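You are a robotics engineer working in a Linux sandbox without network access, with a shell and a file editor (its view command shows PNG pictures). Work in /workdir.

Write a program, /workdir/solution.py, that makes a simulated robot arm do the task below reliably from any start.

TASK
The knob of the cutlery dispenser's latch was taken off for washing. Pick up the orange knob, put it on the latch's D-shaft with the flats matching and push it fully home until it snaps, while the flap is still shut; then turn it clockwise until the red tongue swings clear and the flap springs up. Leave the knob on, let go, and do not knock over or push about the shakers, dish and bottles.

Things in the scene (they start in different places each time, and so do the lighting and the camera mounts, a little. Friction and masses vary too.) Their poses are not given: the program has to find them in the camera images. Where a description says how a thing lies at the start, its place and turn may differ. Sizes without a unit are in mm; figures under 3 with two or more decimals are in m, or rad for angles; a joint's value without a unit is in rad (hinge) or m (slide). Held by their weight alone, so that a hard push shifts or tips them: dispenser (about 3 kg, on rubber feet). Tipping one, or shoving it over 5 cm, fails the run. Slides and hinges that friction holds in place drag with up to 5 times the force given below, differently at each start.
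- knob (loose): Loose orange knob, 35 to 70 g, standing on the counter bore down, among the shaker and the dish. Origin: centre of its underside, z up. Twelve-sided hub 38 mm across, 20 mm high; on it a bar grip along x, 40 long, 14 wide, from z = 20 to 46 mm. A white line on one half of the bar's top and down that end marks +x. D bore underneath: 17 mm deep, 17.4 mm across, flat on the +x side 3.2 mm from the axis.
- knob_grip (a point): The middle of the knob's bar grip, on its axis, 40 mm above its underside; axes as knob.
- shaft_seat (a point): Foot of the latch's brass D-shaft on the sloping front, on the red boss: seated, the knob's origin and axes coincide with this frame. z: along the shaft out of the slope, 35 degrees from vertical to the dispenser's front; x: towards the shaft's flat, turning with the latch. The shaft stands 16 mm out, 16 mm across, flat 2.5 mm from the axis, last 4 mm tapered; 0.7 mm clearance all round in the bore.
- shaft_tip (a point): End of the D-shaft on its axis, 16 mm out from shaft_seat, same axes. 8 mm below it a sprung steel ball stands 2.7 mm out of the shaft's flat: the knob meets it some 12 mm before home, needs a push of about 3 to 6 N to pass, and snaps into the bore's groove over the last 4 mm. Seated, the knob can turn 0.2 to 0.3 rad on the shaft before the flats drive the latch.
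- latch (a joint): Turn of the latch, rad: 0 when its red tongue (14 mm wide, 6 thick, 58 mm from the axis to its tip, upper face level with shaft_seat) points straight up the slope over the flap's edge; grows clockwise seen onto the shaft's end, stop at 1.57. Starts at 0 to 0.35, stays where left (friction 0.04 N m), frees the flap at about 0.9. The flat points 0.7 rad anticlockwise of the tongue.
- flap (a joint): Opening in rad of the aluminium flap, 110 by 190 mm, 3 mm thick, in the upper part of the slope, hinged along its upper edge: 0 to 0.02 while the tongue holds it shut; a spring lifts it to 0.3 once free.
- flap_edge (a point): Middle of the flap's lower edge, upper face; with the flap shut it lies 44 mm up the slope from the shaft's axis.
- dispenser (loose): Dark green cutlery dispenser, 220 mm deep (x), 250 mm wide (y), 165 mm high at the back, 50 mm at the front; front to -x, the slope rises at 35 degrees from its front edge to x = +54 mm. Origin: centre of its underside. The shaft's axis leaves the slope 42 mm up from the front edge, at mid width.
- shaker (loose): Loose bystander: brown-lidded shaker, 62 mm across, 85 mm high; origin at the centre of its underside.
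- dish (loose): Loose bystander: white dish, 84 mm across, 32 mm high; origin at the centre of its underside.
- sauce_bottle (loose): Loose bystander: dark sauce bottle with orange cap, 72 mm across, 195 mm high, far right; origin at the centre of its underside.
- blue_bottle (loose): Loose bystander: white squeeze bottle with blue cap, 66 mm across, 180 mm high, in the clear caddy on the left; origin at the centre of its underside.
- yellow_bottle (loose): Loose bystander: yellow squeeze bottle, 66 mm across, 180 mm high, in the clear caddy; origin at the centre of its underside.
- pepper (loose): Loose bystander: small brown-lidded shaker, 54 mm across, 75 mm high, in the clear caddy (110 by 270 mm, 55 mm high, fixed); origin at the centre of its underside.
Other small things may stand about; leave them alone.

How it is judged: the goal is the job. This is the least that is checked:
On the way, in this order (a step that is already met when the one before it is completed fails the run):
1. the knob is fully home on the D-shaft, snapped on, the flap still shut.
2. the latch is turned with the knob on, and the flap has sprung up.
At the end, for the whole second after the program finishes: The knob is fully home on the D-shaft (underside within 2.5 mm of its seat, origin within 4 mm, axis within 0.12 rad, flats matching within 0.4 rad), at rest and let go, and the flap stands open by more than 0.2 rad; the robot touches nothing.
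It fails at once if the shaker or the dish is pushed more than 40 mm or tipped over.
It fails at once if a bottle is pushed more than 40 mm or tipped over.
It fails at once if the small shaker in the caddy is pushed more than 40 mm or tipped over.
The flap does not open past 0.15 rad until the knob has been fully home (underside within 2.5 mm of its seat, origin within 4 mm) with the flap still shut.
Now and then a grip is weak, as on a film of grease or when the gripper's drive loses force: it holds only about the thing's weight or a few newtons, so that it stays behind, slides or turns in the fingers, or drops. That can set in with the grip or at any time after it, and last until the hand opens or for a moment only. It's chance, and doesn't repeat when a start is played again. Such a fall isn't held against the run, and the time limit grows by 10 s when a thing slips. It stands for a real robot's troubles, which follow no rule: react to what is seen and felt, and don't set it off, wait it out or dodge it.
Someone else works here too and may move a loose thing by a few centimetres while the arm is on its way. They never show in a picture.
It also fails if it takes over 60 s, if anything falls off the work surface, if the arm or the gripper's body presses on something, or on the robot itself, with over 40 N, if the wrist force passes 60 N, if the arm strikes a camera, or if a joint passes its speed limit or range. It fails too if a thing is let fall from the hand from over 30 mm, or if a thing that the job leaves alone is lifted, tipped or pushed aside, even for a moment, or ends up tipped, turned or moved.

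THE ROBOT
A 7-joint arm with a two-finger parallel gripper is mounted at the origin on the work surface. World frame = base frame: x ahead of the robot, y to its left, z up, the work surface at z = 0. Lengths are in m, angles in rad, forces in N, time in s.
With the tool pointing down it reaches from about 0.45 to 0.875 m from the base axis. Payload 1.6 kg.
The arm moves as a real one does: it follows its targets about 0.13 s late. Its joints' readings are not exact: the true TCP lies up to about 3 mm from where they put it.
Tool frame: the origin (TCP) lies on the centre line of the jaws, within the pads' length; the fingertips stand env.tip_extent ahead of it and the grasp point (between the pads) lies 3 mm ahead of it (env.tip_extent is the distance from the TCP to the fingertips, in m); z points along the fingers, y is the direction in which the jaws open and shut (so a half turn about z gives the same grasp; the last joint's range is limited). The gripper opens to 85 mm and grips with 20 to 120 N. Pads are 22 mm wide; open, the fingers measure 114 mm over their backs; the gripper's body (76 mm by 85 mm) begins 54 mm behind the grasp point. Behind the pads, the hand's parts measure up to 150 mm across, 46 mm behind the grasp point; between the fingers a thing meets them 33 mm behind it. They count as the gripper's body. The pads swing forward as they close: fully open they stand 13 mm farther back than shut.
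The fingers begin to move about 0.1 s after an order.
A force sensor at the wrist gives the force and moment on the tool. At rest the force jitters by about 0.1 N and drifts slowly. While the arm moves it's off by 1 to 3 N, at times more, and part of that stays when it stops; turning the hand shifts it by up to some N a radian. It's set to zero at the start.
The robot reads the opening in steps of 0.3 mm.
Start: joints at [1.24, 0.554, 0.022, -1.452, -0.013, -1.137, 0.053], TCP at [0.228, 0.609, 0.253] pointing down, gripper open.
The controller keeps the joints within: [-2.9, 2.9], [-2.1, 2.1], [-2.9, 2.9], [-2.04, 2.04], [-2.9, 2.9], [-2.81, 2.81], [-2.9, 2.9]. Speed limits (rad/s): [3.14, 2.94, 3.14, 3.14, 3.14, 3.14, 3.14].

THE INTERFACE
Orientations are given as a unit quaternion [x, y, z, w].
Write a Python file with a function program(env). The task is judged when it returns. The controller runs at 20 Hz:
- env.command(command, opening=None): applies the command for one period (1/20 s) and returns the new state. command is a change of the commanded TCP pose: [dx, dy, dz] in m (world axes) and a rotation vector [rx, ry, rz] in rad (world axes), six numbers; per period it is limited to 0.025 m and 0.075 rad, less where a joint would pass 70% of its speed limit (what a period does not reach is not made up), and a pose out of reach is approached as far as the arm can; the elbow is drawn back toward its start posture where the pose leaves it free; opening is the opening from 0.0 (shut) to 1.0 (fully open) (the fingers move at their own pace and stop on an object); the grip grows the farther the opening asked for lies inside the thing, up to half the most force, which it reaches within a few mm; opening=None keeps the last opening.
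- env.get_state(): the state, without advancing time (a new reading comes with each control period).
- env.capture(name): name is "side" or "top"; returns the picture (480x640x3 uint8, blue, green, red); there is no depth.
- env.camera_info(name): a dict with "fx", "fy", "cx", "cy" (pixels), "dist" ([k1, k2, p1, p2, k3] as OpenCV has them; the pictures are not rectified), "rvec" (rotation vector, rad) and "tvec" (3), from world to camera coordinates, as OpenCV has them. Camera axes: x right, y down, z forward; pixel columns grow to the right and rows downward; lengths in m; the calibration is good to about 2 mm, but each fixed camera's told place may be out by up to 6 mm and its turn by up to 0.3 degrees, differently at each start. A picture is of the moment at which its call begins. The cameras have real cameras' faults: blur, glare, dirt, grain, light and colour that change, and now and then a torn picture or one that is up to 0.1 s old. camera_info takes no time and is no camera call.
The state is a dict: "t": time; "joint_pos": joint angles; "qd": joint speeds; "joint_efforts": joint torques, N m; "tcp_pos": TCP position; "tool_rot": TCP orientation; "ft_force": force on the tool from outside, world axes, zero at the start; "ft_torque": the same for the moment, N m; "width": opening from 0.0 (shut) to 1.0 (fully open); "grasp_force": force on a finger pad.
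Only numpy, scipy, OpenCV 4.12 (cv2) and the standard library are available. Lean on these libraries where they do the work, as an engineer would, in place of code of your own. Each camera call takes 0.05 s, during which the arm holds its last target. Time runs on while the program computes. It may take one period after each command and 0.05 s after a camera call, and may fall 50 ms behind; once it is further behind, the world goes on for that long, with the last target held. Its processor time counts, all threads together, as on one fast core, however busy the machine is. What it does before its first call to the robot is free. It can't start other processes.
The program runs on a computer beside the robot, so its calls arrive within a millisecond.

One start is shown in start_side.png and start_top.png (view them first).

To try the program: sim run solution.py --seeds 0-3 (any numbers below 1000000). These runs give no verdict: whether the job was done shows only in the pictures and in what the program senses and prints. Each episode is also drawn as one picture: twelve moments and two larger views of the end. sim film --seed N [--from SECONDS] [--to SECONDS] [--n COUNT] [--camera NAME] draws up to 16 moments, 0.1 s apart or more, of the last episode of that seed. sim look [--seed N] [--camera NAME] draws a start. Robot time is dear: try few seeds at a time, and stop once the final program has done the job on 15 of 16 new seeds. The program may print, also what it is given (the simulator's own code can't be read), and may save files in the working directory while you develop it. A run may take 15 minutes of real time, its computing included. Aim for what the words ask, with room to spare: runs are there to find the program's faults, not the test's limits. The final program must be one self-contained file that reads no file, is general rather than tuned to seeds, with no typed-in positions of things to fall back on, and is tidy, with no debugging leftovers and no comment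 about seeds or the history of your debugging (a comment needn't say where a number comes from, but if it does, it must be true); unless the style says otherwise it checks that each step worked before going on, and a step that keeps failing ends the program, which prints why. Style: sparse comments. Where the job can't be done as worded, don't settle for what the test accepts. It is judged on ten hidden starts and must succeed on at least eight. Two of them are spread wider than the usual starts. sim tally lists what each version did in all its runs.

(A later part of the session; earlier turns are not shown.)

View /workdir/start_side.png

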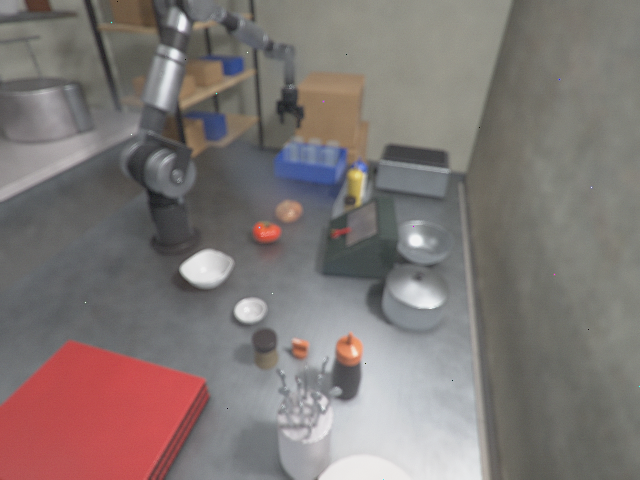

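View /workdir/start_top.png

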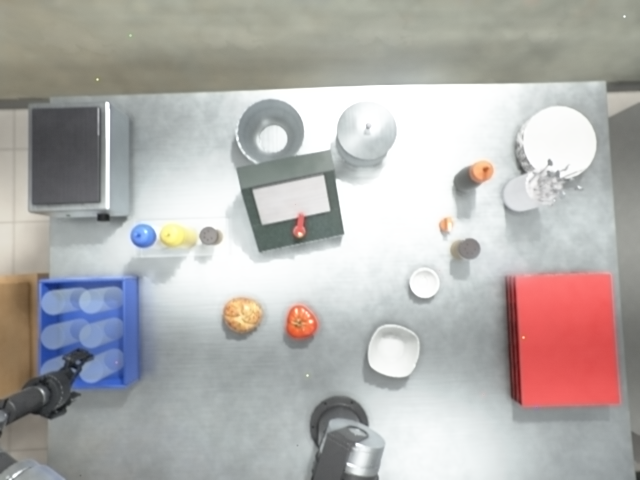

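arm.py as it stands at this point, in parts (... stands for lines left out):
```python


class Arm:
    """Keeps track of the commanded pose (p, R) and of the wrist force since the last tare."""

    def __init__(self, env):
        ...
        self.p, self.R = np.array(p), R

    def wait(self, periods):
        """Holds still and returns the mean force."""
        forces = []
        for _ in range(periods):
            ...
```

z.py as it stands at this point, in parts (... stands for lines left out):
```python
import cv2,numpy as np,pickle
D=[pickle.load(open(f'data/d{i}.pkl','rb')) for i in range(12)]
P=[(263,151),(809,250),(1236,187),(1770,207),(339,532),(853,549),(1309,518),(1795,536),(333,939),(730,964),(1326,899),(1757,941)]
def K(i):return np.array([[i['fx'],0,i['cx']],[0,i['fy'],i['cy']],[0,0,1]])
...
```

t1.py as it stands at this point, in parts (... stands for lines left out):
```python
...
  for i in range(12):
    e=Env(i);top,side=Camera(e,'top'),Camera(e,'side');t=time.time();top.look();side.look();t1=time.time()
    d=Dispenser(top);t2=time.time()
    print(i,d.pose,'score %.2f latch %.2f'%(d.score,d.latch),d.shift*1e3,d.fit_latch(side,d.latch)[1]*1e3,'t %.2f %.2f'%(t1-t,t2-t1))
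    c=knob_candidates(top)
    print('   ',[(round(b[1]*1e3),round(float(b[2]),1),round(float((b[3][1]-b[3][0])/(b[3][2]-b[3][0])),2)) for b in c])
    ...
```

```bash
cd /workdir; cat > solution.py <<'E'
"""Fit the orange knob on the dispenser's D-shaft and turn the latch until the flap opens.

The shaft points towards the robot, too near for the hand to line up with it. The knob is
therefore held with the hand leaning over the bar's white end, and is first set down in a
better place or turn if that grip cannot be had where it stands.
"""
from collections import namedtuple

import cv2
import numpy as np
from scipy.ndimage import map_coordinates, uniform_filter1d
from scipy.optimize import least_squares, minimize
from scipy.spatial.transform import Rotation

cv2.setNumThreads(1)

MM = 1e-3
UP = np.array([0.0, 0.0, 1.0])
SLOPE = np.radians(35)
SEAT_HEIGHT = 10 * MM  # above the slope
SHAFT_LENGTH = 16 * MM
FLAT_LEAD = 0.7


class StepFailed(Exception):
    pass


def rot(axis, angle):
    return cv2.Rodrigues(np.eye(3)["xyz".index(axis)] * angle)[0]


def turn_between(a, b):
    return Rotation.from_matrix(b @ a.T).as_rotvec()


def wrap(angle):
    return (angle + np.pi) % (2 * np.pi) - np.pi


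def limit(vector, size):
    return vector * min(1.0, size / (np.linalg.norm(vector) + 1e-12))


# ---------------------------------------------------------------- cameras and drawing

def warmth(pixels):
    return pixels[..., 2] - pixels[..., 0]


def peaks(score, least):
    """Pixels (u, v) of the local maxima above a level."""
    return np.argwhere((score == cv2.dilate(score, np.ones((15, 15)))) & (score > least))[:, ::-1]


class Camera:
    def __init__(self, env, name):
        info = env.camera_info(name)
        self.env, self.name = env, name
        self.K = np.array([[info["fx"], 0, info["cx"]], [0, info["fy"], info["cy"]], [0, 0, 1]])
        self.dist, self.tvec = np.array(info["dist"], float), np.array(info["tvec"], float)
        self.R = cv2.Rodrigues(np.array(info["rvec"], float))[0]
        self.image = self.log_grey = None

    @property
    def centre(self):
        return -self.R.T @ self.tvec

    def look(self):
        """Median of three frames, each scaled so that the grey counter reads about 1."""
        frames = []
        for _ in range(3):
            frame = self.env.capture(self.name)
            sample = frame[120:400:6, 160:520:6].reshape(-1, 3) + 1.0
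            grey = sample.mean(1, keepdims=True)
            white = np.median(sample / grey, 0) * np.median(grey)
            frames.append(cv2.transform(frame.astype(np.float32), np.diag(1 / white)))
        a, b, c = frames
        self.image = np.maximum(np.minimum(a, b), np.minimum(np.maximum(a, b), c))
        self.log_grey = np.log(cv2.cvtColor(self.image, cv2.COLOR_BGR2GRAY) + 0.3)

    def project(self, points):
        local = np.asarray(points) @ self.R.T + self.tvec
        x, y = local[..., 0] / local[..., 2], local[..., 1] / local[..., 2]
        k1, k2, p1, p2, k3 = self.dist
        r2 = x * x + y * y
        radial = 1 + r2 * (k1 + r2 * (k2 + r2 * k3))
        u = x * radial + 2 * p1 * x * y + p2 * (r2 + 2 * x * x)
        v = y * radial + 2 * p2 * x * y + p1 * (r2 + 2 * y * y)
        return np.stack([u, v], -1) * self.K.diagonal()[:2] + self.K[:2, 2]

    def at_height(self, pixel, z):
        xy = cv2.undistortPoints(np.array([[pixel]], float), self.K, self.dist).ravel()
        ray = self.R.T @ np.r_[xy, 1]
        return self.centre + ray * (z - self.centre[2]) / ray[2]

    def pixel_size(self, point):
        return (self.R[2] @ point + self.tvec[2]) / self.K[0, 0]


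def sample(image, pixels):
    return map_coordinates(image, (pixels[..., 1], pixels[..., 0]), float, order=1, mode="nearest")


def prism(outline, z0, z1, side, top):
    """Faces (corners, layer) of an upright prism over an anticlockwise outline; sizes in mm."""
    low, high = (np.c_[outline, np.full(len(outline), z)] * MM for z in (z0, z1))
    sides = np.broadcast_to(side, len(low))
    return [(np.array([low[i - 1], low[i], high[i], high[i - 1]]), sides[i])
            for i in range(len(low))] + [(high, top), (low[::-1], top)]


def rectangle(x0, x1, y0, y1):
    return np.array([[x0, y0], [x1, y0], [x1, y1], [x0, y1]], float)


def polygon(radius, corners=12):
    angles = (np.arange(corners) + 0.5) * 2 * np.pi / corners
    return radius * np.c_[np.cos(angles), np.sin(angles)]


class Model:
    """Faces in painting order; each belongs to a layer of one colour, layer 0 only hides."""

    def __init__(self, faces):
        self.corners = np.vstack([f for f, _ in faces])
        self.starts = np.cumsum([0] + [len(f) for f, _ in faces])
        self.normals = np.array([np.cross(f[1] - f[0], f[2] - f[1]) for f, _ in faces])
        self.layers = [int(layer) for _, layer in faces]


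HUB_SIDE, HUB_TOP, BAR_SIDE, BAR_END, BAR_TOP, LINE = range(1, 7)
HUB = Model(prism(polygon(19.3), 0, 20, HUB_SIDE, HUB_TOP))
BAR = Model(prism(rectangle(-20, 20, -7, 7), 20, 46, [BAR_END, BAR_SIDE] * 2, BAR_TOP)
            + prism(rectangle(1, 20, -2.5, 2.5), 22, 46, LINE, LINE)[2:5:2])
LATCH = Model(prism(rectangle(0, 58, -7, 7), -6, 0, 1, 1) + prism(polygon(13), -8, 0, 1, 1)
              + prism(polygon(7), 0, 16, 2, 2))
FINGERS = [Model(prism(rectangle(-11, 11, y, y + 8), -40, 22, 0, 0)) for y in (-15, 7)]


def knob_parts(position, R):
    return [(HUB, position, R), (BAR, position, R)]


def regress(basis, values, weights):
    """Weighted linear fit with a constant term: residuals and coefficients."""
    A, b = np.c_[basis * weights[:, None], weights], values * weights
    coefficients = np.linalg.solve(A.T @ A + 1e-2 * np.eye(A.shape[1]), A.T @ b)
    return b - A @ coefficients, coefficients


def refine(residuals, start, steps, rounds=8):
    """Least squares with difference steps wide enough to bridge the drawing's pixel grid."""
    start, steps = np.array(start, float), np.array(steps)

    def scaled(x):
        return residuals(start + x * steps)

    def jacobian(x):
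        return np.array([scaled(x + d) - scaled(x - d) for d in np.eye(len(x))]).T / 2
    fit = least_squares(scaled, np.zeros(len(start)), jacobian, x_scale=4, max_nfev=rounds, ftol=3e-3)
    return start + fit.x * steps


class Patch:
    """A square cut from a camera's picture, into which models are drawn for comparison."""
    FINE = 4

    def __init__(self, camera, point, reach):
        half = int(reach / camera.pixel_size(point))
        self.camera, self.size = camera, 2 * half
        corner = np.round(camera.project(point)).astype(int) - half
        x, y = self.corner = np.clip(corner, 0, np.array(camera.image.shape[1::-1]) - self.size)
        self.pixels = camera.image[y:y + self.size, x:x + self.size].reshape(-1, 3).astype(float)
        self.grey = self.pixels @ [0.114, 0.587, 0.299]
        self.warm = warmth(self.pixels)
        self.weights = np.ones(self.size ** 2)

    def blur(self, layers, sigma):
        square = np.ascontiguousarray(layers).reshape(self.size, self.size, -1)
        return cv2.GaussianBlur(square, (0, 0), sigma).reshape(self.size ** 2, -1)

    def draw(self, parts, sigma=0.9):
        """Share of each pixel that each layer covers; parts are (model, position, rotation)."""
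        canvas = np.zeros((self.size * self.FINE,) * 2, np.uint8)
        for model, position, R in parts:
            world = model.corners @ R.T + position
            fine = (self.camera.project(world) - self.corner + 0.5) * self.FINE - 0.5
            fine = np.round(fine * 16).astype(np.int32)
            facing = ((self.camera.centre - world[model.starts[:-1]]) * (model.normals @ R.T)).sum(1)
            for i in np.flatnonzero(facing > 0):
                cv2.fillConvexPoly(canvas, fine[model.starts[i]:model.starts[i + 1]], model.layers[i], shift=4)
        layers = range(1, max(max(model.layers) for model, _, _ in parts) + 1)
        cover = cv2.merge([cv2.resize(cv2.compare(canvas, layer, cv2.CMP_EQ), (self.size,) * 2,
                                      interpolation=cv2.INTER_AREA) for layer in layers])
        return self.blur(cover / np.float32(255), sigma)

    def colour_misfit(self, orange):
        """Colour is blurred more than brightness, and shading dims both alike."""
        basis = self.blur(np.c_[orange * self.grey, orange, self.grey], 1.7)
        return regress(basis, self.warm, self.weights)[0]

    def unexplained(self, misfit):
        return misfit @ misfit / np.sum(self.colour_misfit(0 * self.grey) ** 2)


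# ---------------------------------------------------------------- the dispenser

class Dispenser:
    """Seen from above; the pose is x and y of the shaft's seat, and the yaw."""
    SEAT = np.array([-110, 0, 50]) * MM + rot("y", -SLOPE) @ [42 * MM, 0, SEAT_HEIGHT]
    OUTLINE = np.array([[-110, -125, 50], [54, -125, 165], [110, -125, 165],
                        [110, 125, 165], [54, 125, 165], [-110, 125, 50]]) * MM - SEAT

    def __init__(self, camera):
        self.camera = camera
        self._smooth()
        self.pose = self._fit(self._search())
        if self._score(self.pose, 1) < 1:
            raise StepFailed("the dispenser is not in view")
        self.latch = float(np.clip(self.fit_latch(camera)[0], 0, 0.4))

    @property
    def seat(self):
        return np.r_[self.pose[:2], self.SEAT[2]]

    @property
    def slope(self):
        """Columns: up the slope, to the left, along the shaft."""
        return rot("z", self.pose[2]) @ rot("y", -SLOPE)

    @staticmethod
    def flap(angle):
        corners = np.c_[rectangle(-110, 0, -95, 95), np.zeros(4)] * MM @ rot("y", angle).T
        return (corners + [154 * MM, 0, 3 * MM - SEAT_HEIGHT]) @ rot("y", -SLOPE).T

    def _smooth(self):
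        self.smooth = {sigma: cv2.GaussianBlur(self.camera.log_grey, (0, 0), sigma) for sigma in (1, 2.5)}

    def _contrast(self, camera, image, outline, pose, reach):
        """Brightness outside less inside at points along each edge of an outline."""
        a = outline @ rot("z", pose[2]).T + [pose[0], pose[1], self.SEAT[2]]
        share = np.linspace(0.06, 0.94, 20)[:, None]
        pixels = camera.project(a[:, None] + share * (np.roll(a, -1, 0) - a)[:, None])
        along = pixels[:, -1] - pixels[:, 0]
        out = (reach * along[:, ::-1] * [-1, 1] / np.linalg.norm(along, axis=1)[:, None])[:, None]
        return np.arcsinh((sample(image, pixels + out) - sample(image, pixels - out)) / 0.05)

    def _score(self, pose, sigma):
        body, flap = (self._contrast(self.camera, self.smooth[sigma], outline, pose, sigma)
                      for outline in (self.OUTLINE, self.flap(0.01)))
        return np.r_[body, -flap].mean()

    def _search(self):
        """Tries every small red spot as the latch."""
        red = self.camera.image[..., 2] - self.camera.image[..., 1]
        spots = [self.camera.at_height(pixel, self.SEAT[2])[:2] for pixel in
                 peaks(cv2.GaussianBlur(red, (0, 0), 4) - cv2.GaussianBlur(red, (0, 0), 9), 0.02)]
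        guesses = [np.r_[spot - back * rot("z", yaw - 0.2)[:2, 0], yaw]
                   for spot in spots if 0.35 < np.hypot(*spot) < 0.9
                   for yaw in np.arange(-1, 1.01, 0.1) for back in (0.004, 0.016, 0.028)]
        if not guesses:
            raise StepFailed("the red latch is not in view")
        return max(guesses, key=lambda pose: self._score(pose, 2.5))

    def _fit(self, pose, sigmas=(2.5, 1)):
        for sigma in sigmas:
            simplex = pose + np.vstack([np.zeros(3), np.diag([2 * MM, 2 * MM, 0.015]) * sigma])
            pose = minimize(lambda x: -self._score(x, sigma), pose, method="Nelder-Mead",
                            options=dict(initial_simplex=simplex, xatol=3e-4 * sigma, fatol=1, maxfev=120)).x
        return pose

    def follow(self):
        """Updates the pose if the dispenser has been moved; the arm may hide part of it."""
        self._smooth()
        shifts = np.arange(-0.05, 0.051, 0.01)
        pose = self._fit(max((self.pose + [x, y, 0] for x in shifts for y in shifts),
                             key=lambda guess: self._score(guess, 2.5)))
        if self._score(pose, 1) > max(0.8, self._score(self.pose, 1) + 0.2):
            self.pose = pose

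    def latch_part(self, angle, shift=0):
        return LATCH, self.seat + shift, self.slope @ rot("z", -angle)

    def fit_latch(self, camera, angle=None):
        """The latch's angle, unless given, and its shift across the picture from where it is expected."""
        patch = Patch(camera, self.seat + 20 * MM * self.slope[:, 0], 0.06)
        red = patch.pixels[:, 2] - patch.pixels[:, 1]

        def unpack(x):
            return x[2] if angle is None else angle, x[:2] @ camera.R[:2]

        def residuals(x):
            return regress(patch.draw([self.latch_part(*unpack(x))], 1.8), red, patch.weights)[0]
        return unpack(refine(residuals, [0, 0, 0.2], [MM, MM, 0.04], 12))

    def flap_evidence(self, camera):
        """Edge contrast of the flap's free edges where they lie when shut and when open."""
        image = cv2.GaussianBlur(camera.log_grey, (0, 0), 1)
        return [-np.median(self._contrast(camera, image, self.flap(angle), self.pose, 1.3), 1)
                for angle in (0.01, 0.3)]

    def distance(self, points):
        x, y, z = np.moveaxis((points - self.seat) @ rot("z", self.pose[2]) + self.SEAT, -1, 0)
        over_slope = (z - 0.05) * np.cos(SLOPE) - (x + 0.11) * np.sin(SLOPE)
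        return np.maximum.reduce([abs(x) - 0.11, abs(y) - 0.125, z - 0.165, over_slope])


# ---------------------------------------------------------------- the knob

def orange_spots(camera, seat):
    """Places of the knob-sized orange spots, the likeliest first."""
    image = cv2.GaussianBlur(camera.image, (0, 0), 2)
    warm = warmth(image)
    ring = cv2.circle(np.zeros((29, 29), np.uint8), (14, 14), 13, 1)
    stands_out = warm - cv2.dilate(warm, ring)
    spots = []
    for u, v in peaks(stands_out, 0.03):
        point = camera.at_height((u, v), 0.025)
        if not 0.3 < np.hypot(*point[:2]) < 0.95 or np.linalg.norm(camera.project(seat) - (u, v)) < 22:
            continue
        window = cv2.getRectSubPix(image, (29, 29), (float(u), float(v)))
        window = window / (np.median(window[ring > 0], 0) + 0.01)
        inside = warmth(window) >= 0.5 * warmth(window)[14, 14]
        size = 2 * np.sqrt(inside.sum() / np.pi) * camera.pixel_size(point)
        if 0.018 < size < 0.055:
            blue, green, red = window[inside].mean(0)
            if 0.1 * (red - blue) < green - blue < 0.58 * (red - blue):
                spots.append((stands_out[v, u] * np.exp(-((size - 0.037) / 0.014) ** 2), point))
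    return [point for _, point in sorted(spots, key=lambda spot: -spot[0])]


class KnobView:
    """Compares one camera's picture with an upright knob at x, y, yaw."""

    def __init__(self, camera, near):
        self.patch = Patch(camera, np.r_[near[:2], 0.023], 0.042)
        self.xy = refine(lambda xy: self.patch.colour_misfit(self._outline(xy)), near[:2], [MM, MM])
        # Shadows spoil the brightness around the knob.
        self.weights = 0.15 + np.clip(1.5 * self._outline(self.xy), 0, 1)

    def _draw(self, xy, yaw):
        return self.patch.draw(knob_parts(np.r_[xy, 0], rot("z", yaw)))

    def _outline(self, xy):
        return sum(self._draw(xy, yaw).sum(1) for yaw in (0, 1.05, 2.1)) / 3

    def _misfits(self, pose):
        cover = self._draw(pose[:2], pose[2])
        colour = self.patch.colour_misfit(cover[:, :LINE - 1].sum(1))
        cover[:, BAR_TOP - 1] += cover[:, LINE - 1]
        grey, shades = regress(cover, self.patch.grey, self.weights)
        if shades[LINE - 1] < 0:
            grey, _ = regress(cover[:, :LINE - 1], self.patch.grey, self.weights)
        return grey, 3 * colour

    def fit(self, yaw):
        """Log misfit and pose of the best fit near a yaw."""
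        pose = refine(lambda x: np.concatenate(self._misfits(x)), np.r_[self.xy, yaw], [0.7 * MM, 0.7 * MM, 0.08])
        return sum(np.log(r @ r + 1e-9) for r in self._misfits(pose)), pose

    def unexplained(self, pose):
        return self.patch.unexplained(self._misfits(pose)[1] / 3)


def find_knob(top, side, seat):
    """x, y and yaw of the knob standing on the counter, or None."""
    for spot in orange_spots(top, seat)[:3]:
        view = KnobView(top, spot)
        fits = sorted((view.fit(yaw) for yaw in np.arange(8) * np.pi / 4), key=lambda fit: fit[0])
        misfit, pose = fits[0]
        if view.unexplained(pose) > 0.25:
            continue
        rivals = [fit for fit in fits if abs(wrap(fit[1][2] - pose[2])) > 0.5 and fit[0] < misfit + 0.7]
        if rivals:
            second = KnobView(side, pose)
            _, pose = min(fits[:1] + rivals[:3], key=lambda fit: fit[0] + second.fit(fit[1][2])[0])
        return pose
    return None


Held = namedtuple("Held", "position R shift unexplained")


def find_held_knob(cameras, dispenser, tcp, R, grip):
    """The knob's pose in the tool frame, and the shift from the arm's frame to the cameras'."""
    nominal = tcp - R @ grip.R.T @ grip.position
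    patches = [Patch(camera, nominal + R @ grip.R.T @ (0.02 * UP), 0.052) for camera in cameras]
    for patch in patches:
        patch.weights = 1.0 * (patch.draw([dispenser.latch_part(dispenser.latch)], 2.5).sum(1) < 0.04)

    def in_tool(x):
        turned = grip.R.T @ rot("y", x[5])
        return turned @ ([x[3], 0, x[4]] - grip.position), turned

    def misfit(patch, x):
        position, turned = in_tool(x)
        hand = tcp + x[:3]
        hub, bar = knob_parts(hand + R @ position, R @ turned)
        far, near = FINGERS if (patch.camera.centre - hand) @ R[:, 1] > 0 else FINGERS[::-1]
        cover = patch.draw([hub, (far, hand, R), bar, (near, hand, R)])
        return patch.colour_misfit(cover[:, :LINE - 1].sum(1))

    spread = np.array([5 * MM, 5 * MM, 2 * MM, 6 * MM, 2 * MM, 0.1])
    scales = [30 / np.linalg.norm(patch.colour_misfit(0 * patch.grey)) for patch in patches]
    x = refine(lambda x: np.concatenate([s * misfit(p, x) for s, p in zip(scales, patches)] + [x / spread]),
               np.zeros(6), [MM] * 5 + [0.04], 12)
    return Held(*in_tool(x), x[:3], [patch.unexplained(misfit(patch, x)) for patch in patches])


# ---------------------------------------------------------------- planning

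FLIP = np.diag([1.0, -1.0, -1.0])
SHOULDER_HEIGHT, UPPER_ARM, FOREARM, HAND_LENGTH = 0.281, 0.5116, 0.4173, 0.2865


class Grip:
    """The tool's pose in the knob's frame: quarter turns about the knob, then a lean about the jaw axis."""

    def __init__(self, quarters, lean):
        self.lean, self.on_ends = lean, quarters % 2 == 1
        self.width = (40 if self.on_ends else 14) * MM
        self.opening = self.width + 28 * MM
        turn = rot("z", quarters * np.pi / 2)
        self.R = turn @ rot("y", lean) @ FLIP
        # The pads' lowest corner stays 3 mm above the hub.
        self.position = turn @ [5 * np.sin(lean), 0, 23 + 22 * np.cos(lean) + 11 * abs(np.sin(lean))] * MM

    def at(self, knob):
        """Tool poses for standing knobs, given as x, y, yaw."""
        turn = Rotation.from_rotvec(knob * UP).as_matrix()
        return knob * [1, 1, 0] + turn @ self.position, turn @ self.R


FITTING_GRIP = Grip(0, np.radians(50))
MOVING_GRIPS = [Grip(quarters, lean) for quarters in range(4) for lean in (0, -0.35, 0.35, -0.65, 0.65)]


def reachable(p, R):
    """Whether the arm reaches the poses elbow up, clear of the wrist's singularity and end stop."""
    wrist = p - HAND_LENGTH * R[..., 2] - SHOULDER_HEIGHT * UP
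    span = np.linalg.norm(wrist, axis=-1)
    bend = np.arccos(np.clip((span ** 2 + FOREARM ** 2 - UPPER_ARM ** 2) / (2 * span * FOREARM), -1, 1))
    angles = np.stack([np.arctan2(wrist[..., 1], wrist[..., 0]), np.arccos(wrist[..., 2] / span) + bend], -1)
    hand = np.swapaxes(Rotation.from_euler("ZY", angles).as_matrix(), -1, -2) @ R
    last_joint = np.arctan2(-hand[..., 2, 1], hand[..., 2, 0])
    return (span > 0.5) & (span < 0.88) & (hand[..., 2, 2] < np.cos(0.35)) & (abs(last_joint) < 2.6)


def hand_points(opening):
    """Points on the gripper's outside, in the tool frame."""
    half = opening / MM / 2
    knuckle = 66 + 0.4 * max(0, half - 20)
    corners = [(11, half + 8, 22), (13, half + 15, -10), (16, half / 2 + 42, -26), (16, knuckle, -43),
               (16, knuckle, -68), (0, knuckle, -43), (38, 0, -51)]
    corners += [(x, y, z) for z in (-51, -85, -120, -155, -190) for x, y in ((38, 20), (20, 43))]
    return np.array([(sx * x, sy * y, z) for x, y, z in corners for sx in (-1, 1) for sy in (-1, 1)]) * MM


class Surroundings:
    """The round things on the counter as upright cylinders, and a map of all other clutter."""

    def __init__(self, camera, dispenser, knob):
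        self.camera, self.dispenser = camera, dispenser
        grey, warm = camera.log_grey, warmth(camera.image)
        shakers = self._discs(-grey, 0.031, 0.085)
        dishes = self._discs(grey, 0.042, 0.032)
        caps = self._discs(warm, 0.031, 0.155)
        self.things = ([[p, 0.032, 0.085] for p in shakers] + [[p, 0.043, 0.032] for p in dishes]
                       + [[p, 0.038, 0.195] for p in caps])
        self.things = [thing for thing in self.things if np.linalg.norm(thing[0][:2] - knob[:2]) > 0.04]
        self.templates = [self._cut(thing[0], 33) for thing in self.things]

        edges = np.hypot(*self._gradients(grey)) > 0.03
        clutter = (edges | (abs(cv2.GaussianBlur(warm, (0, 0), 1.5)) > 0.25)).astype(np.uint8)
        centre = np.round(camera.project(np.r_[knob[:2], 0.02])).astype(int)
        cv2.circle(clutter, tuple(map(int, centre)), 17, 0, -1)
        clutter = cv2.morphologyEx(clutter, cv2.MORPH_OPEN, np.ones((2, 2)))
        self.room = cv2.distanceTransform(1 - clutter, cv2.DIST_L2, 5) * camera.pixel_size(knob * [1, 1, 0])

    @staticmethod
    def _gradients(image):
        smooth = cv2.GaussianBlur(cv2.medianBlur(image, 3), (0, 0), 1)
        return [cv2.Sobel(smooth, -1, *order, scale=1 / 8) for order in ((1, 0), (0, 1))]

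    def _discs(self, image, radius, z):
        """Centres of the bright discs of a given radius at height z."""
        pixels = radius / self.camera.pixel_size(np.r_[self.camera.centre[:2], z])
        gx, gy = self._gradients(image)
        size = np.hypot(gx, gy) + 0.008
        y, x = np.mgrid[-20:21, -20:21]
        ring = np.exp(-(np.hypot(x, y) - pixels) ** 2)
        ring /= -ring.sum() * pixels
        score = cv2.filter2D(gx / size, -1, ring * x) + cv2.filter2D(gy / size, -1, ring * y)
        centres = [self.camera.at_height(pixel, z) for pixel in peaks(score, 0.5)]
        return [centre for centre in centres if 0.3 < np.hypot(*centre[:2]) < 1]

    def _cut(self, point, size):
        return cv2.getRectSubPix(self.camera.image, (size, size), tuple(self.camera.project(point)))

    def follow(self):
        """Updates the things that are still in view."""
        for thing, template in zip(self.things, self.templates):
            match = cv2.matchTemplate(self._cut(thing[0], 33 + 48), template, cv2.TM_CCOEFF_NORMED)
            _, likeness, _, corner = cv2.minMaxLoc(match)
            if likeness > 0.88:
                thing[0] = self.camera.at_height(self.camera.project(thing[0]) + corner - 24, thing[0][2])

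    def distance(self, points):
        nearest = self.dispenser.distance(points)
        for centre, radius, height in self.things:
            aside = np.hypot(points[..., 0] - centre[0], points[..., 1] - centre[1]) - radius
            nearest = np.minimum(nearest, np.maximum(aside, points[..., 2] - height))
        return nearest

    def clearance(self, p, R, opening):
        points = p[..., None, :] + hand_points(opening) @ np.swapaxes(R, -1, -2)
        return np.minimum(self.distance(points).min(-1), self.distance(p - HAND_LENGTH * R[..., 2]) - 0.085)

    def crowding(self, points, wanted):
        return np.clip(1 - sample(self.room, self.camera.project(points)) / wanted, 0, 1)

    def grip_cost(self, grip, knobs):
        """Roughly in seconds: what it is worth to avoid this grip."""
        p, R = grip.at(knobs)
        tight = np.clip(0.025 - self.clearance(p, R, grip.opening), 0, None) / (4 * MM)
        body = p[..., None, :] - np.array([[0.06], [0.1], [0.15], [0.22]]) * R[..., None, :, 2]
        overhang = 10 * abs(grip.lean) * self.crowding(body, 0.035).mean(-1) ** 2
        return tight ** 2 + overhang + 100 * ~reachable(p, R)

    def plan(self, knob):
        """The grip to take, and where to set the knob down with it (None: straight to the shaft)."""
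        direct = self.grip_cost(FITTING_GRIP, knob)
        if direct < 5:
            return FITTING_GRIP, None
        steps = np.arange(-0.18, 0.181, 0.03)
        spots = np.array([knob * [1, 1, 0] + [x, y, 0.01] for x in steps for y in steps])
        costs = (15 * np.linalg.norm(spots[:, :2] - knob[:2], axis=1) + 30 * self.crowding(spots, 0.04)
                 + 100 * (self.distance(spots) < 0.04))
        best = np.argsort(costs)[:60]
        turns = np.arange(-1.5, 1.51, 0.3)
        places = np.array([[x, y, np.arctan2(y, x) + turn] for x, y, _ in spots[best] for turn in turns])
        costs = np.add.outer(costs[best], turns ** 2).ravel()
        costs += sum(2 * self.grip_cost(FITTING_GRIP, places + error * UP) for error in (-0.15, 0.15))
        best = np.argsort(costs)[:40]
        places, costs = places[best], costs[best]
        totals = np.array([costs + self.grip_cost(grip, knob) + self.grip_cost(grip, places)
                           + 0.7 * abs(wrap(places[:, 2] - knob[2])) + 2 * grip.on_ends + 2 * abs(grip.lean)
                           + np.linalg.norm(turn_between(grip.R, FITTING_GRIP.R)) for grip in MOVING_GRIPS])
        if direct < totals.min():
            return FITTING_GRIP, None
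        i, j = np.unravel_index(totals.argmin(), totals.shape)
        return MOVING_GRIPS[i], places[j]


# ---------------------------------------------------------------- the arm

PERIOD = 0.05
STROKE = 85 * MM


def to_polar(p, R):
    """Radius, bearing, height, then tilt (2) and twist relative to the bearing.

    Straight lines in these terms go round the base and never through the last joint's stop.
    """
    bearing = np.arctan2(p[1], p[0])
    local = Rotation.from_matrix(rot("z", -bearing) @ R @ FLIP)
    twist = wrap(2 * np.arctan2(*local.as_quat()[2:]))
    tilt = (local * Rotation.from_rotvec(-twist * UP)).as_rotvec()
    return np.array([np.hypot(p[0], p[1]), bearing, p[2], tilt[0], tilt[1], twist])


def from_polar(rows):
    radius, bearing, z = rows[:, :3].T
    R = (Rotation.from_rotvec(rows[:, 1:2] * UP) * Rotation.from_rotvec(rows[:, 3:] * [1, 1, 0])
         * Rotation.from_rotvec(rows[:, 3:] * UP))
    return np.c_[radius * np.cos(bearing), radius * np.sin(bearing), z], R.as_matrix() @ FLIP


class Arm:
    """Keeps track of the commanded pose (p, R) and of the wrist force since the last tare."""

    def __init__(self, env):
        self.env = env
        self.state = env.get_state()
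        self.p, self.R = self.position, self.rotation
        self.bias = np.zeros(3)

    position = property(lambda self: np.array(self.state["tcp_pos"]))
    rotation = property(lambda self: Rotation.from_quat(self.state["tool_rot"]).as_matrix())
    force = property(lambda self: self.state["ft_force"] - self.bias)
    width = property(lambda self: self.state["width"] * STROKE)

    def step(self, p=None, R=None, width=None):
        p, R = self.p if p is None else p, self.R if R is None else R
        self.state = self.env.command(np.r_[p - self.p, turn_between(self.R, R)],
                                      None if width is None else min(1.0, width / STROKE))
        self.p, self.R = np.array(p), R

    def wait(self, periods):
        """Holds still and returns the mean force."""
        forces = []
        for _ in range(periods):
            self.step()
            forces.append(self.force)
        return np.mean(forces, 0)

    def tare(self):
        self.bias = self.bias + self.wait(3)

    def set_jaws(self, width):
        self.step(width=width)
        self.wait(3)
        for _ in range(16):
            before = self.width
            self.step()
            if abs(self.width - before) < 0.5 * MM:
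                break

    def follow(self, poses, speed=0.4):
        """Moves through the poses with rounded corners, and backs off if it meets something."""
        corners = np.array([to_polar(p, R) for p, R in [(self.p, self.R)] + poses])
        rows = [corners[:1]] * 6
        for a, b in zip(corners, corners[1:]):
            d = b - a
            length = np.linalg.norm([d[0], d[1] * (a[0] + b[0]) / 2, d[2]])
            turn = np.linalg.norm([1.4 * d[3], 1.4 * d[4], d[1] + d[5]])
            rows.append(np.linspace(a, b, int(max(length / speed, turn / 1.35) / PERIOD) + 2)[1:])
        path = list(zip(*from_polar(uniform_filter1d(np.vstack(rows + [corners[-1:]] * 3), 7, 0, mode="nearest")[3:])))
        start_force = self.force
        for i, pose in enumerate(path):
            self.step(*pose)
            if np.linalg.norm(self.force - start_force) > 22:
                for earlier in path[max(0, i - 10):max(1, i - 2)][::-1]:
                    self.step(*earlier)
                self.settle()
                raise StepFailed("the arm met something on its way")

    def settle(self):
        """Waits for the arm; False if the controller has cut the motion short."""
        for _ in range(14):
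            self.step()
            if (np.linalg.norm(self.position - self.p) < 1.5 * MM
                    and np.linalg.norm(turn_between(self.R, self.rotation)) < 0.008):
                return True
        self.p, self.R = self.position, self.rotation
        return False

    def move(self, poses, speed=0.4):
        for _ in range(3):
            self.follow(poses, speed)
            if self.settle():
                return
            poses, speed = poses[-1:], min(speed, 0.1)
        raise StepFailed("a pose is out of reach")

    def creep(self, goal, speed, most):
        """Straight move that stops, and returns False, when the force passes a limit."""
        count = int(np.linalg.norm(goal - self.p) / speed / PERIOD) + 1
        back = limit(self.p - goal, MM)
        for p in list(np.linspace(self.p, goal, count + 1)[1:]) + [goal] * 3:
            self.step(p)
            if np.linalg.norm(self.force) > most:
                self.step(self.position + back)
                self.wait(3)
                return False
        return True


# ---------------------------------------------------------------- the job

SAFE_HEIGHT = 0.25
YIELD = 0.025 * MM  # per newton and period
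PUSH = 14.0


class Job:
    def __init__(self, env):
        self.top, self.side = self.cameras = Camera(env, "top"), Camera(env, "side")
        self.arm = Arm(env)
        self.dispenser = self.knob = self.surroundings = None

    def look(self):
        for camera in self.cameras:
            camera.look()

    def survey(self):
        self.look()
        self.dispenser = Dispenser(self.top)
        # Make the side camera agree with the top one about the latch.
        self.side.tvec += self.side.R @ limit(self.dispenser.fit_latch(self.side, self.dispenser.latch)[1], 0.02)
        self.knob = find_knob(self.top, self.side, self.dispenser.seat)
        if self.knob is None:
            raise StepFailed("the knob is not in view")
        self.surroundings = Surroundings(self.top, self.dispenser, self.knob)

    def travel(self, p, R, lowest, grip=None):
        """Up, across and down, at the least height that clears everything."""
        arm = self.arm
        rows = np.linspace(to_polar(arm.p, arm.R), to_polar(p, R), 25)

        def clearance(path):
            positions, rotations = from_polar(path)
            room = self.surroundings.clearance(positions, rotations, arm.width)
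            if grip is None:
                return room
            hub = positions + rotations @ grip.R.T @ (0.015 * UP - grip.position)
            return np.minimum(room, self.surroundings.distance(hub) - 0.022)
        wanted = min(0.02, clearance(rows[[0, -1]]).min() - MM)
        for height in np.arange(lowest, 0.31, 0.01):
            rows[:, 2] = np.linspace(max(height, arm.p[2]), max(height, p[2]), len(rows))
            room = clearance(rows)
            if room.min() >= wanted and room[6:-6].min() >= 0.018:
                break
        arm.move(list(zip(*from_polar(rows[[0, -1]]))) + [(p, R)])

    def look_again(self):
        """Looks from just beside the knob's place, with the forearm out of the top camera's way."""
        radius, bearing = np.hypot(*self.knob[:2]), np.arctan2(self.knob[1], self.knob[0])
        camera_aside = (rot("z", -bearing) @ self.top.centre)[1]
        away = -np.sign(camera_aside) * max(0.0, 0.15 - 0.43 * abs(camera_aside))
        twist = to_polar(*self.surroundings.plan(self.knob)[0].at(self.knob))[5]
        for aside in (away, 0.4 * np.sign(camera_aside)):
            row = [np.clip(radius, 0.52, 0.72), bearing + aside / radius, SAFE_HEIGHT, 0, 0, np.clip(twist, -2.4, 2.4)]
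            p, R = from_polar(np.array([row]))
            self.travel(p[0], R[0], 0.1)
            self.look()
            self.dispenser.follow()
            self.surroundings.follow()
            knob = find_knob(self.top, self.side, self.dispenser.seat)
            if knob is not None:
                self.knob = knob
                return
        raise StepFailed("the knob is not standing anywhere in view")

    def knob_still_there(self):
        centre = np.r_[self.knob[:2], 0.023]

        def contrast():
            return Patch(self.side, centre, 0.014).warm.mean() - np.median(Patch(self.side, centre, 0.06).warm)
        before = contrast()
        self.side.look()
        return before < 0.1 or contrast() > 0.35 * before

    def grasp(self, grip):
        arm = self.arm
        p, R = grip.at(self.knob)
        above = p + 30 * MM * UP
        arm.step(width=grip.opening)
        self.travel(above, R, 0.13)
        if not self.knob_still_there():
            raise StepFailed("the knob was moved")
        arm.tare()
        arm.creep(p, 0.025, 6)
        if arm.p[2] < p[2] + 5 * MM:
            arm.set_jaws(0)
            if abs(arm.width - grip.width) < 3.5 * MM:
                return
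            arm.set_jaws(grip.opening)
        arm.move([(above, R)], 0.15)
        raise StepFailed("the fingers missed the knob's bar")

    def set_down(self, grip, place, lowest):
        arm = self.arm
        p, R = grip.at(place)
        self.travel(p + 6 * MM * UP, R, lowest, grip)
        arm.tare()
        arm.creep(p, 0.015, 3)
        arm.set_jaws(grip.width + 20 * MM)
        self.knob = place

    def fetch(self):
        """Ends with the knob in the fitting grip."""
        for _ in range(3):
            self.look_again()
            grip, place = self.surroundings.plan(self.knob)
            self.grasp(grip)
            if place is None:
                return
            self.set_down(grip, place, grip.position[2] + 8 * MM)
        raise StepFailed("there is no room to grip the knob")

    def present(self):
        """Brings the knob in line with the shaft; sets the seat's place in the arm's frame."""
        arm, dispenser, grip = self.arm, self.dispenser, FITTING_GRIP
        aligned = dispenser.slope @ rot("z", FLAT_LEAD - dispenser.latch)
        beside = dispenser.seat + dispenser.slope @ [0, 0.045, 0.035]
        self.travel(beside + aligned @ grip.position, aligned @ grip.R, 0.16, grip)
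        self.look()
        dispenser.follow()
        self.held = held = find_held_knob(self.cameras, dispenser, arm.position, arm.rotation, grip)
        aligned = dispenser.slope @ rot("z", FLAT_LEAD - dispenser.latch)
        self.seat = dispenser.seat - held.shift
        R = aligned @ grip.R
        arm.move([(self.seat + (SHAFT_LENGTH + 6 * MM) * aligned[:, 2] - R @ held.position, R)], 0.15)
        arm.wait(3)
        arm.tare()

    @property
    def gap(self):
        """Height of the knob's underside above the seat."""
        return (self.arm.position + self.arm.rotation @ self.held.position - self.seat) @ self.dispenser.slope[:, 2]

    def comply(self, push, slack, sideways=0, turn=0.0):
        """One period of pushing along the shaft while giving way to side forces above the slack."""
        arm, axis = self.arm, self.dispenser.slope[:, 2]
        axial = arm.force @ axis
        side = arm.force - axial * axis
        change = limit(YIELD * (side - limit(side, slack) + (axial - push) * axis), 0.6 * MM)
        R = Rotation.from_rotvec(-turn * axis).as_matrix() @ arm.R
        arm.step(arm.p + change + sideways + (arm.R - R) @ self.held.position, R)
        return arm.force @ axis

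    def press(self):
        """Pushes until the knob stops."""
        gaps, forces = [], []
        for _ in range(160):
            forces.append(self.comply(PUSH, 1))
            gaps.append(self.gap)
            if len(gaps) > 6 and min(forces[-5:]) > 0.75 * PUSH and gaps[-6] - gaps[-1] < 0.15 * MM:
                return
            if self.gap < -9 * MM:
                break
        raise StepFailed("the knob met nothing firm")

    def feel_for_bore(self):
        """Slides the knob over the shaft's end in a spiral until it sinks."""
        plane = self.dispenser.slope[:, :2]
        level, angle, offset, axial = self.gap, 0.0, np.zeros(2), 0.0
        for _ in range(260):
            previous = offset
            if axial > 2.5:
                angle += 0.6 * MM / max(np.linalg.norm(offset), MM)
                offset = 2.5 * MM * angle / (2 * np.pi) * np.array([np.cos(angle), np.sin(angle)])
            axial = self.comply(6, 5, plane @ (offset - previous))
            if self.gap < level - 1.5 * MM:
                return
            if np.linalg.norm(offset) > 8 * MM:
                break
        raise StepFailed("the bore did not find the shaft")

    def insert(self):
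        for _ in range(3):
            self.press()
            if self.gap < 6 * MM:
                return
            self.feel_for_bore()
        raise StepFailed("the knob jams on the shaft")

    def turn(self, angle):
        count = int(angle / 0.5 / PERIOD) + 1
        for step in np.convolve(np.full(count, angle / count), np.ones(6) / 6):
            self.comply(6, 1.5, turn=step)

    def let_go(self):
        arm = self.arm
        for _ in range(5):
            self.comply(3, 1)
        arm.set_jaws(36 * MM)
        arm.move([(arm.p + 0.05 * self.dispenser.slope[:, 2] - 0.03 * arm.R[:, 2], arm.R)], 0.12)

    def run(self):
        self.survey()
        self.fetch()
        self.present()
        self.insert()
        self.look()
        self.turn(1.4 - self.dispenser.latch)
        self.look()
        self.let_go()
        self.look()


def program(env):
    try:
        Job(env).run()
    except StepFailed as failure:
        print(f"Stopped: {failure}")
E
cat > t3.py <<'E'
import pickle,time,sys
from solution import *
np.set_printoptions(precision=3,suppress=True,linewidth=200)
class Env:
    def __init__(s,i): s.d=pickle.load(open(f'data/d{i}.pkl','rb'));s.k=0
    def camera_info(s,n):return s.d[n]['info']
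    def get_state(s):return dict(tcp_pos=[0,0,0],tool_rot=[0,0,0,1])
    def capture(s,n): s.k+=1;return s.d[n]['im'][s.k%len(s.d[n]['im'])]
T=[]
for i in range(36):
    j=Job(Env(i));t=time.time()
    try:j.survey()
    except StepFailed as f:print(i,f);T.append(T[-1]*0);continue
    t1=time.time();S=j.surroundings;g,pl=S.plan(j.knob)
    print(i,j.dispenser.pose,'%.2f'%j.dispenser.latch,j.knob,'t %.2f %.2f'%(t1-t,time.time()-t1),len(S.things),'direct %.1f'%S.grip_cost(FITTING_GRIP,j.knob),'clr %.0f'%(1e3*S.clearance(*g.at(j.knob),g.opening)),'' if pl is None else (MOVING_GRIPS.index(g)//5,g.lean,pl-j.knob*[1,1,0],'%.1f %.1f %.1f'%(S.grip_cost(g,j.knob),S.grip_cost(g,pl),S.grip_cost(FITTING_GRIP,pl))))
    im=np.clip(j.top.image*130,0,255).astype(np.uint8);im[S.room==0]//=np.array([1,2,1],np.uint8);P=lambda p:tuple(map(int,j.top.project(p).round()))
    for c,r,h in S.things:cv2.circle(im,P(c),int(r/j.top.pixel_size(c)),{.085:(0,255,0),.032:(255,255,0),.195:(0,255,255)}[h])
    for k,col in((j.knob,(0,0,255)),(pl,(255,0,0))):
        if k is not None:cv2.arrowedLine(im,P(k*[1,1,0]),P(k*[1,1,0]+.08*rot('z',k[2])[:,0]),col)
    im=im[110:350,230:560].copy();cv2.putText(im,str(i),(3,18),0,.6,(255,255,255),2);T.append(im)
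cv2.imwrite('z.png',np.vstack([np.hstack(T[i:i+6]) for i in range(0,36,6)]))
E
OMP_NUM_THREADS=1 python3 t3.py
```

View /workdir/z.png

```text
0 [0.547 0.107 0.196] 0.17 [ 0.624 -0.184  2.75 ] t 0.80 0.11 50 direct 206.7 clr 51 (2, 0, array([-0.06 ,  0.   ,  0.285]), '0.0 0.0 0.5')
1 [0.527 0.113 0.265] 0.12 [ 0.384 -0.274  2.914] t 0.71 0.12 55 direct 100.0 clr 37 (1, 0.35, array([-0.09 , -0.06 , -1.748]), '0.0 0.0 2.7')
2 [ 0.518  0.081 -0.246] 0.23 [ 0.547 -0.122  0.899] t 0.74 0.13 61 direct 296.7 clr 22 (0, 0, array([ 0.03 , -0.06 , -0.006]), '0.6 0.0 0.0')
3 [0.495 0.046 0.052] 0.06 [ 0.478 -0.176 -0.422] t 0.68 0.15 70 direct 189.8 clr 20 (1, 0.35, array([ 0.09 , -0.03 , -0.048]), '1.5 1.0 0.7')
4 [0.503 0.032 0.068] 0.10 [ 0.622 -0.347  3.833] t 0.70 0.14 65 direct 354.1 clr -17 (1, 0.35, array([-0.12, -0.06, -1.28]), '112.5 3.2 0.0')
5 [0.519 0.024 0.073] 0.35 [ 0.553 -0.401  0.904] t 0.82 0.11 49 direct 237.1 clr -11 (3, 0.35, array([-0.09 , -0.18 ,  0.302]), '80.3 12.1 0.7')
6 [ 0.53   0.069 -0.072] 0.36 [ 0.652 -0.298 -0.063] t 0.72 0.13 64 direct 260.5 clr 8 (1, 0, array([-0.15 , -0.06 , -1.219]), '17.3 0.0 0.0')
7 [ 0.537  0.131 -0.158] 0.13 [ 0.608 -0.229  5.174] t 0.77 0.14 69 direct 355.7 clr 51 (0, 0, array([ 0.  ,  0.  , -0.06]), '0.0 0.0 0.0')
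8 [0.517 0.113 0.17 ] 0.30 [ 0.541 -0.366  0.033] t 0.65 0.16 72 direct 355.9 clr -7 (3, 0.35, array([ 0.03 , -0.09 , -1.874]), '63.7 0.5 2.2')
9 [0.566 0.047 0.166] 0.26 [ 0.481 -0.097  3.168] t 0.85 0.11 50 direct 100.5 clr 29 (1, 0.65, array([-0.03 , -0.09 , -1.293]), '0.0 0.7 0.1')
10 [ 0.533  0.06  -0.141] 0.17 [ 0.612 -0.341  3.095] t 0.66 0.14 69 direct 357.3 clr -21 (1, 0.35, array([-0.03,  0.18, -0.27]), '130.6 11.7 1.4')
11 [ 0.495  0.102 -0.274] 0.06 [ 0.527 -0.149  4.915] t 0.62 0.08 35 direct 41.5 clr 27 (0, 0.35, array([-0.09 ,  0.03 , -1.166]), '0.4 0.0 0.0')
12 [ 0.51   0.144 -0.197] 0.13 [ 0.689 -0.197  2.467] t 0.73 0.14 64 direct 7.6 clr 14 
13 [0.496 0.116 0.181] 0.20 [ 0.53  -0.416  2.62 ] t 0.70 0.10 44 direct 454.1 clr -12 (1, 0.35, array([ 0.03 , -0.06 , -2.205]), '84.0 0.2 0.0')
14 [0.554 0.054 0.223] 0.23 [ 0.493 -0.099  1.558] t 0.68 0.13 59 direct 156.1 clr 23 (0, 0, array([ 0.12, -0.09,  0.  ]), '0.2 0.0 0.1')
15 [ 0.503  0.062 -0.027] 0.09 [ 0.502 -0.14   3.319] t 0.63 0.14 67 direct 164.6 clr 21 (1, 0, array([ 0.12 , -0.18 , -1.375]), '1.1 0.0 5.4')
16 [ 0.53   0.076 -0.089] 0.22 [ 0.509 -0.308  6.034] t 0.60 0.14 67 direct 355.4 clr 31 (1, 0, array([ 0.   , -0.03 , -1.186]), '0.0 0.0 0.5')
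17 [0.529 0.1   0.069] 0.11 [ 0.586 -0.22   2.37 ] t 0.74 0.13 66 direct 194.1 clr 33 (2, 0, array([0.   , 0.   , 0.241]), '0.0 0.0 0.5')
18 [ 0.524  0.124 -0.25 ] 0.31 [ 0.553 -0.317  0.242] t 0.71 0.12 59 direct 304.7 clr 25 (0, 0, array([-0.03 ,  0.   , -1.144]), '0.0 0.0 0.5')
19 the knob is not in view
20 [0.51  0.071 0.015] 0.14 [ 0.554 -0.115  4.15 ] t 0.66 0.15 76 direct 215.0 clr 7 (0, 0.35, array([ 0.06 , -0.09 , -0.323]), '21.6 0.0 0.0')
21 [ 0.538  0.068 -0.052] 0.11 [ 0.699 -0.115  4.347] t 0.60 0.14 63 direct 151.0 clr 6 (0, 0.65, array([-0.06, -0.09,  0.29]), '23.8 2.6 3.3')
22 [0.516 0.041 0.082] 0.18 [ 0.541 -0.324  5.166] t 0.73 0.15 74 direct 132.4 clr -21 
23 [0.495 0.095 0.07 ] 0.23 [ 0.473 -0.126  5.52 ] t 0.55 0.12 58 direct 78.0 clr 37 (0, 0.35, array([-0.06 ,  0.   , -0.295]), '0.2 0.0 0.5')
24 [0.509 0.078 0.007] 0.21 [ 0.493 -0.353  2.996] t 0.63 0.12 63 direct 454.7 clr 5 (1, 0.65, array([-0.03 , -0.12 , -1.396]), '24.4 0.1 0.0')
25 [ 0.495  0.036 -0.074] 0.02 [ 0.487 -0.253  4.786] t 0.74 0.13 67 direct 222.1 clr 10 (0, -0.35, array([0.18 , 0.03 , 0.878]), '13.4 2.3 2.5')
26 [0.522 0.045 0.12 ] 0.28 [ 0.455 -0.342  4.783] t 0.75 0.13 60 direct 44.8 clr -1 
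27 [ 0.551  0.067 -0.104] 0.34 [ 0.64  -0.261  3.17 ] t 0.59 0.14 65 direct 455.9 clr 23 (1, 0, array([-0.18 , -0.12 , -0.692]), '0.1 0.0 4.7')
28 [0.516 0.09  0.049] 0.27 [ 0.525 -0.301  1.809] t 0.69 0.14 67 direct 119.4 clr 41 (0, 0, array([-0.09 , -0.06 ,  0.807]), '0.0 0.3 0.4')
29 [ 0.492  0.092 -0.137] 0.06 [ 0.568 -0.421  3.988] t 0.66 0.14 71 direct 173.3 clr -11 (1, 0.35, array([-0.06 , -0.15 , -2.344]), '83.4 0.7 2.8')
30 [0.501 0.067 0.058] 0.27 [ 0.528 -0.254 -0.394] t 0.83 0.14 73 direct 357.6 clr 12 (0, 0, array([ 0.03 ,  0.06 , -1.835]), '11.2 6.4 11.2')
31 [ 0.527  0.133 -0.049] 0.28 [ 0.551 -0.232  4.051] t 0.61 0.13 66 direct 317.5 clr 23 (1, 0, array([-0.06 ,  0.12 , -1.424]), '0.3 0.0 0.1')
32 [ 0.5    0.105 -0.107] 0.27 [ 0.378 -0.229  5.801] t 0.67 0.09 43 direct 38.9 clr 20 (0, 0.65, array([ 0.  ,  0.06, -0.72]), '1.7 0.0 0.0')
33 [ 0.525  0.1   -0.149] 0.22 [ 0.543 -0.156  1.635] t 0.70 0.12 59 direct 356.7 clr 26 (3, 0, array([ 0.06 , -0.09 ,  0.212]), '0.0 0.0 0.0')
34 [0.487 0.106 0.092] 0.18 [ 0.476 -0.322  0.764] t 0.64 0.13 64 direct 354.8 clr -31 (0, 0.35, array([ 0.18 , -0.03 , -1.692]), '198.0 6.4 14.0')
35 [0.519 0.055 0.268] 0.05 [ 0.483 -0.474  1.437] t 0.68 0.12 61 direct 308.1 clr -20 (0, 0, array([ 0.06 , -0.06 , -2.278]), '124.1 0.0 0.3')
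```

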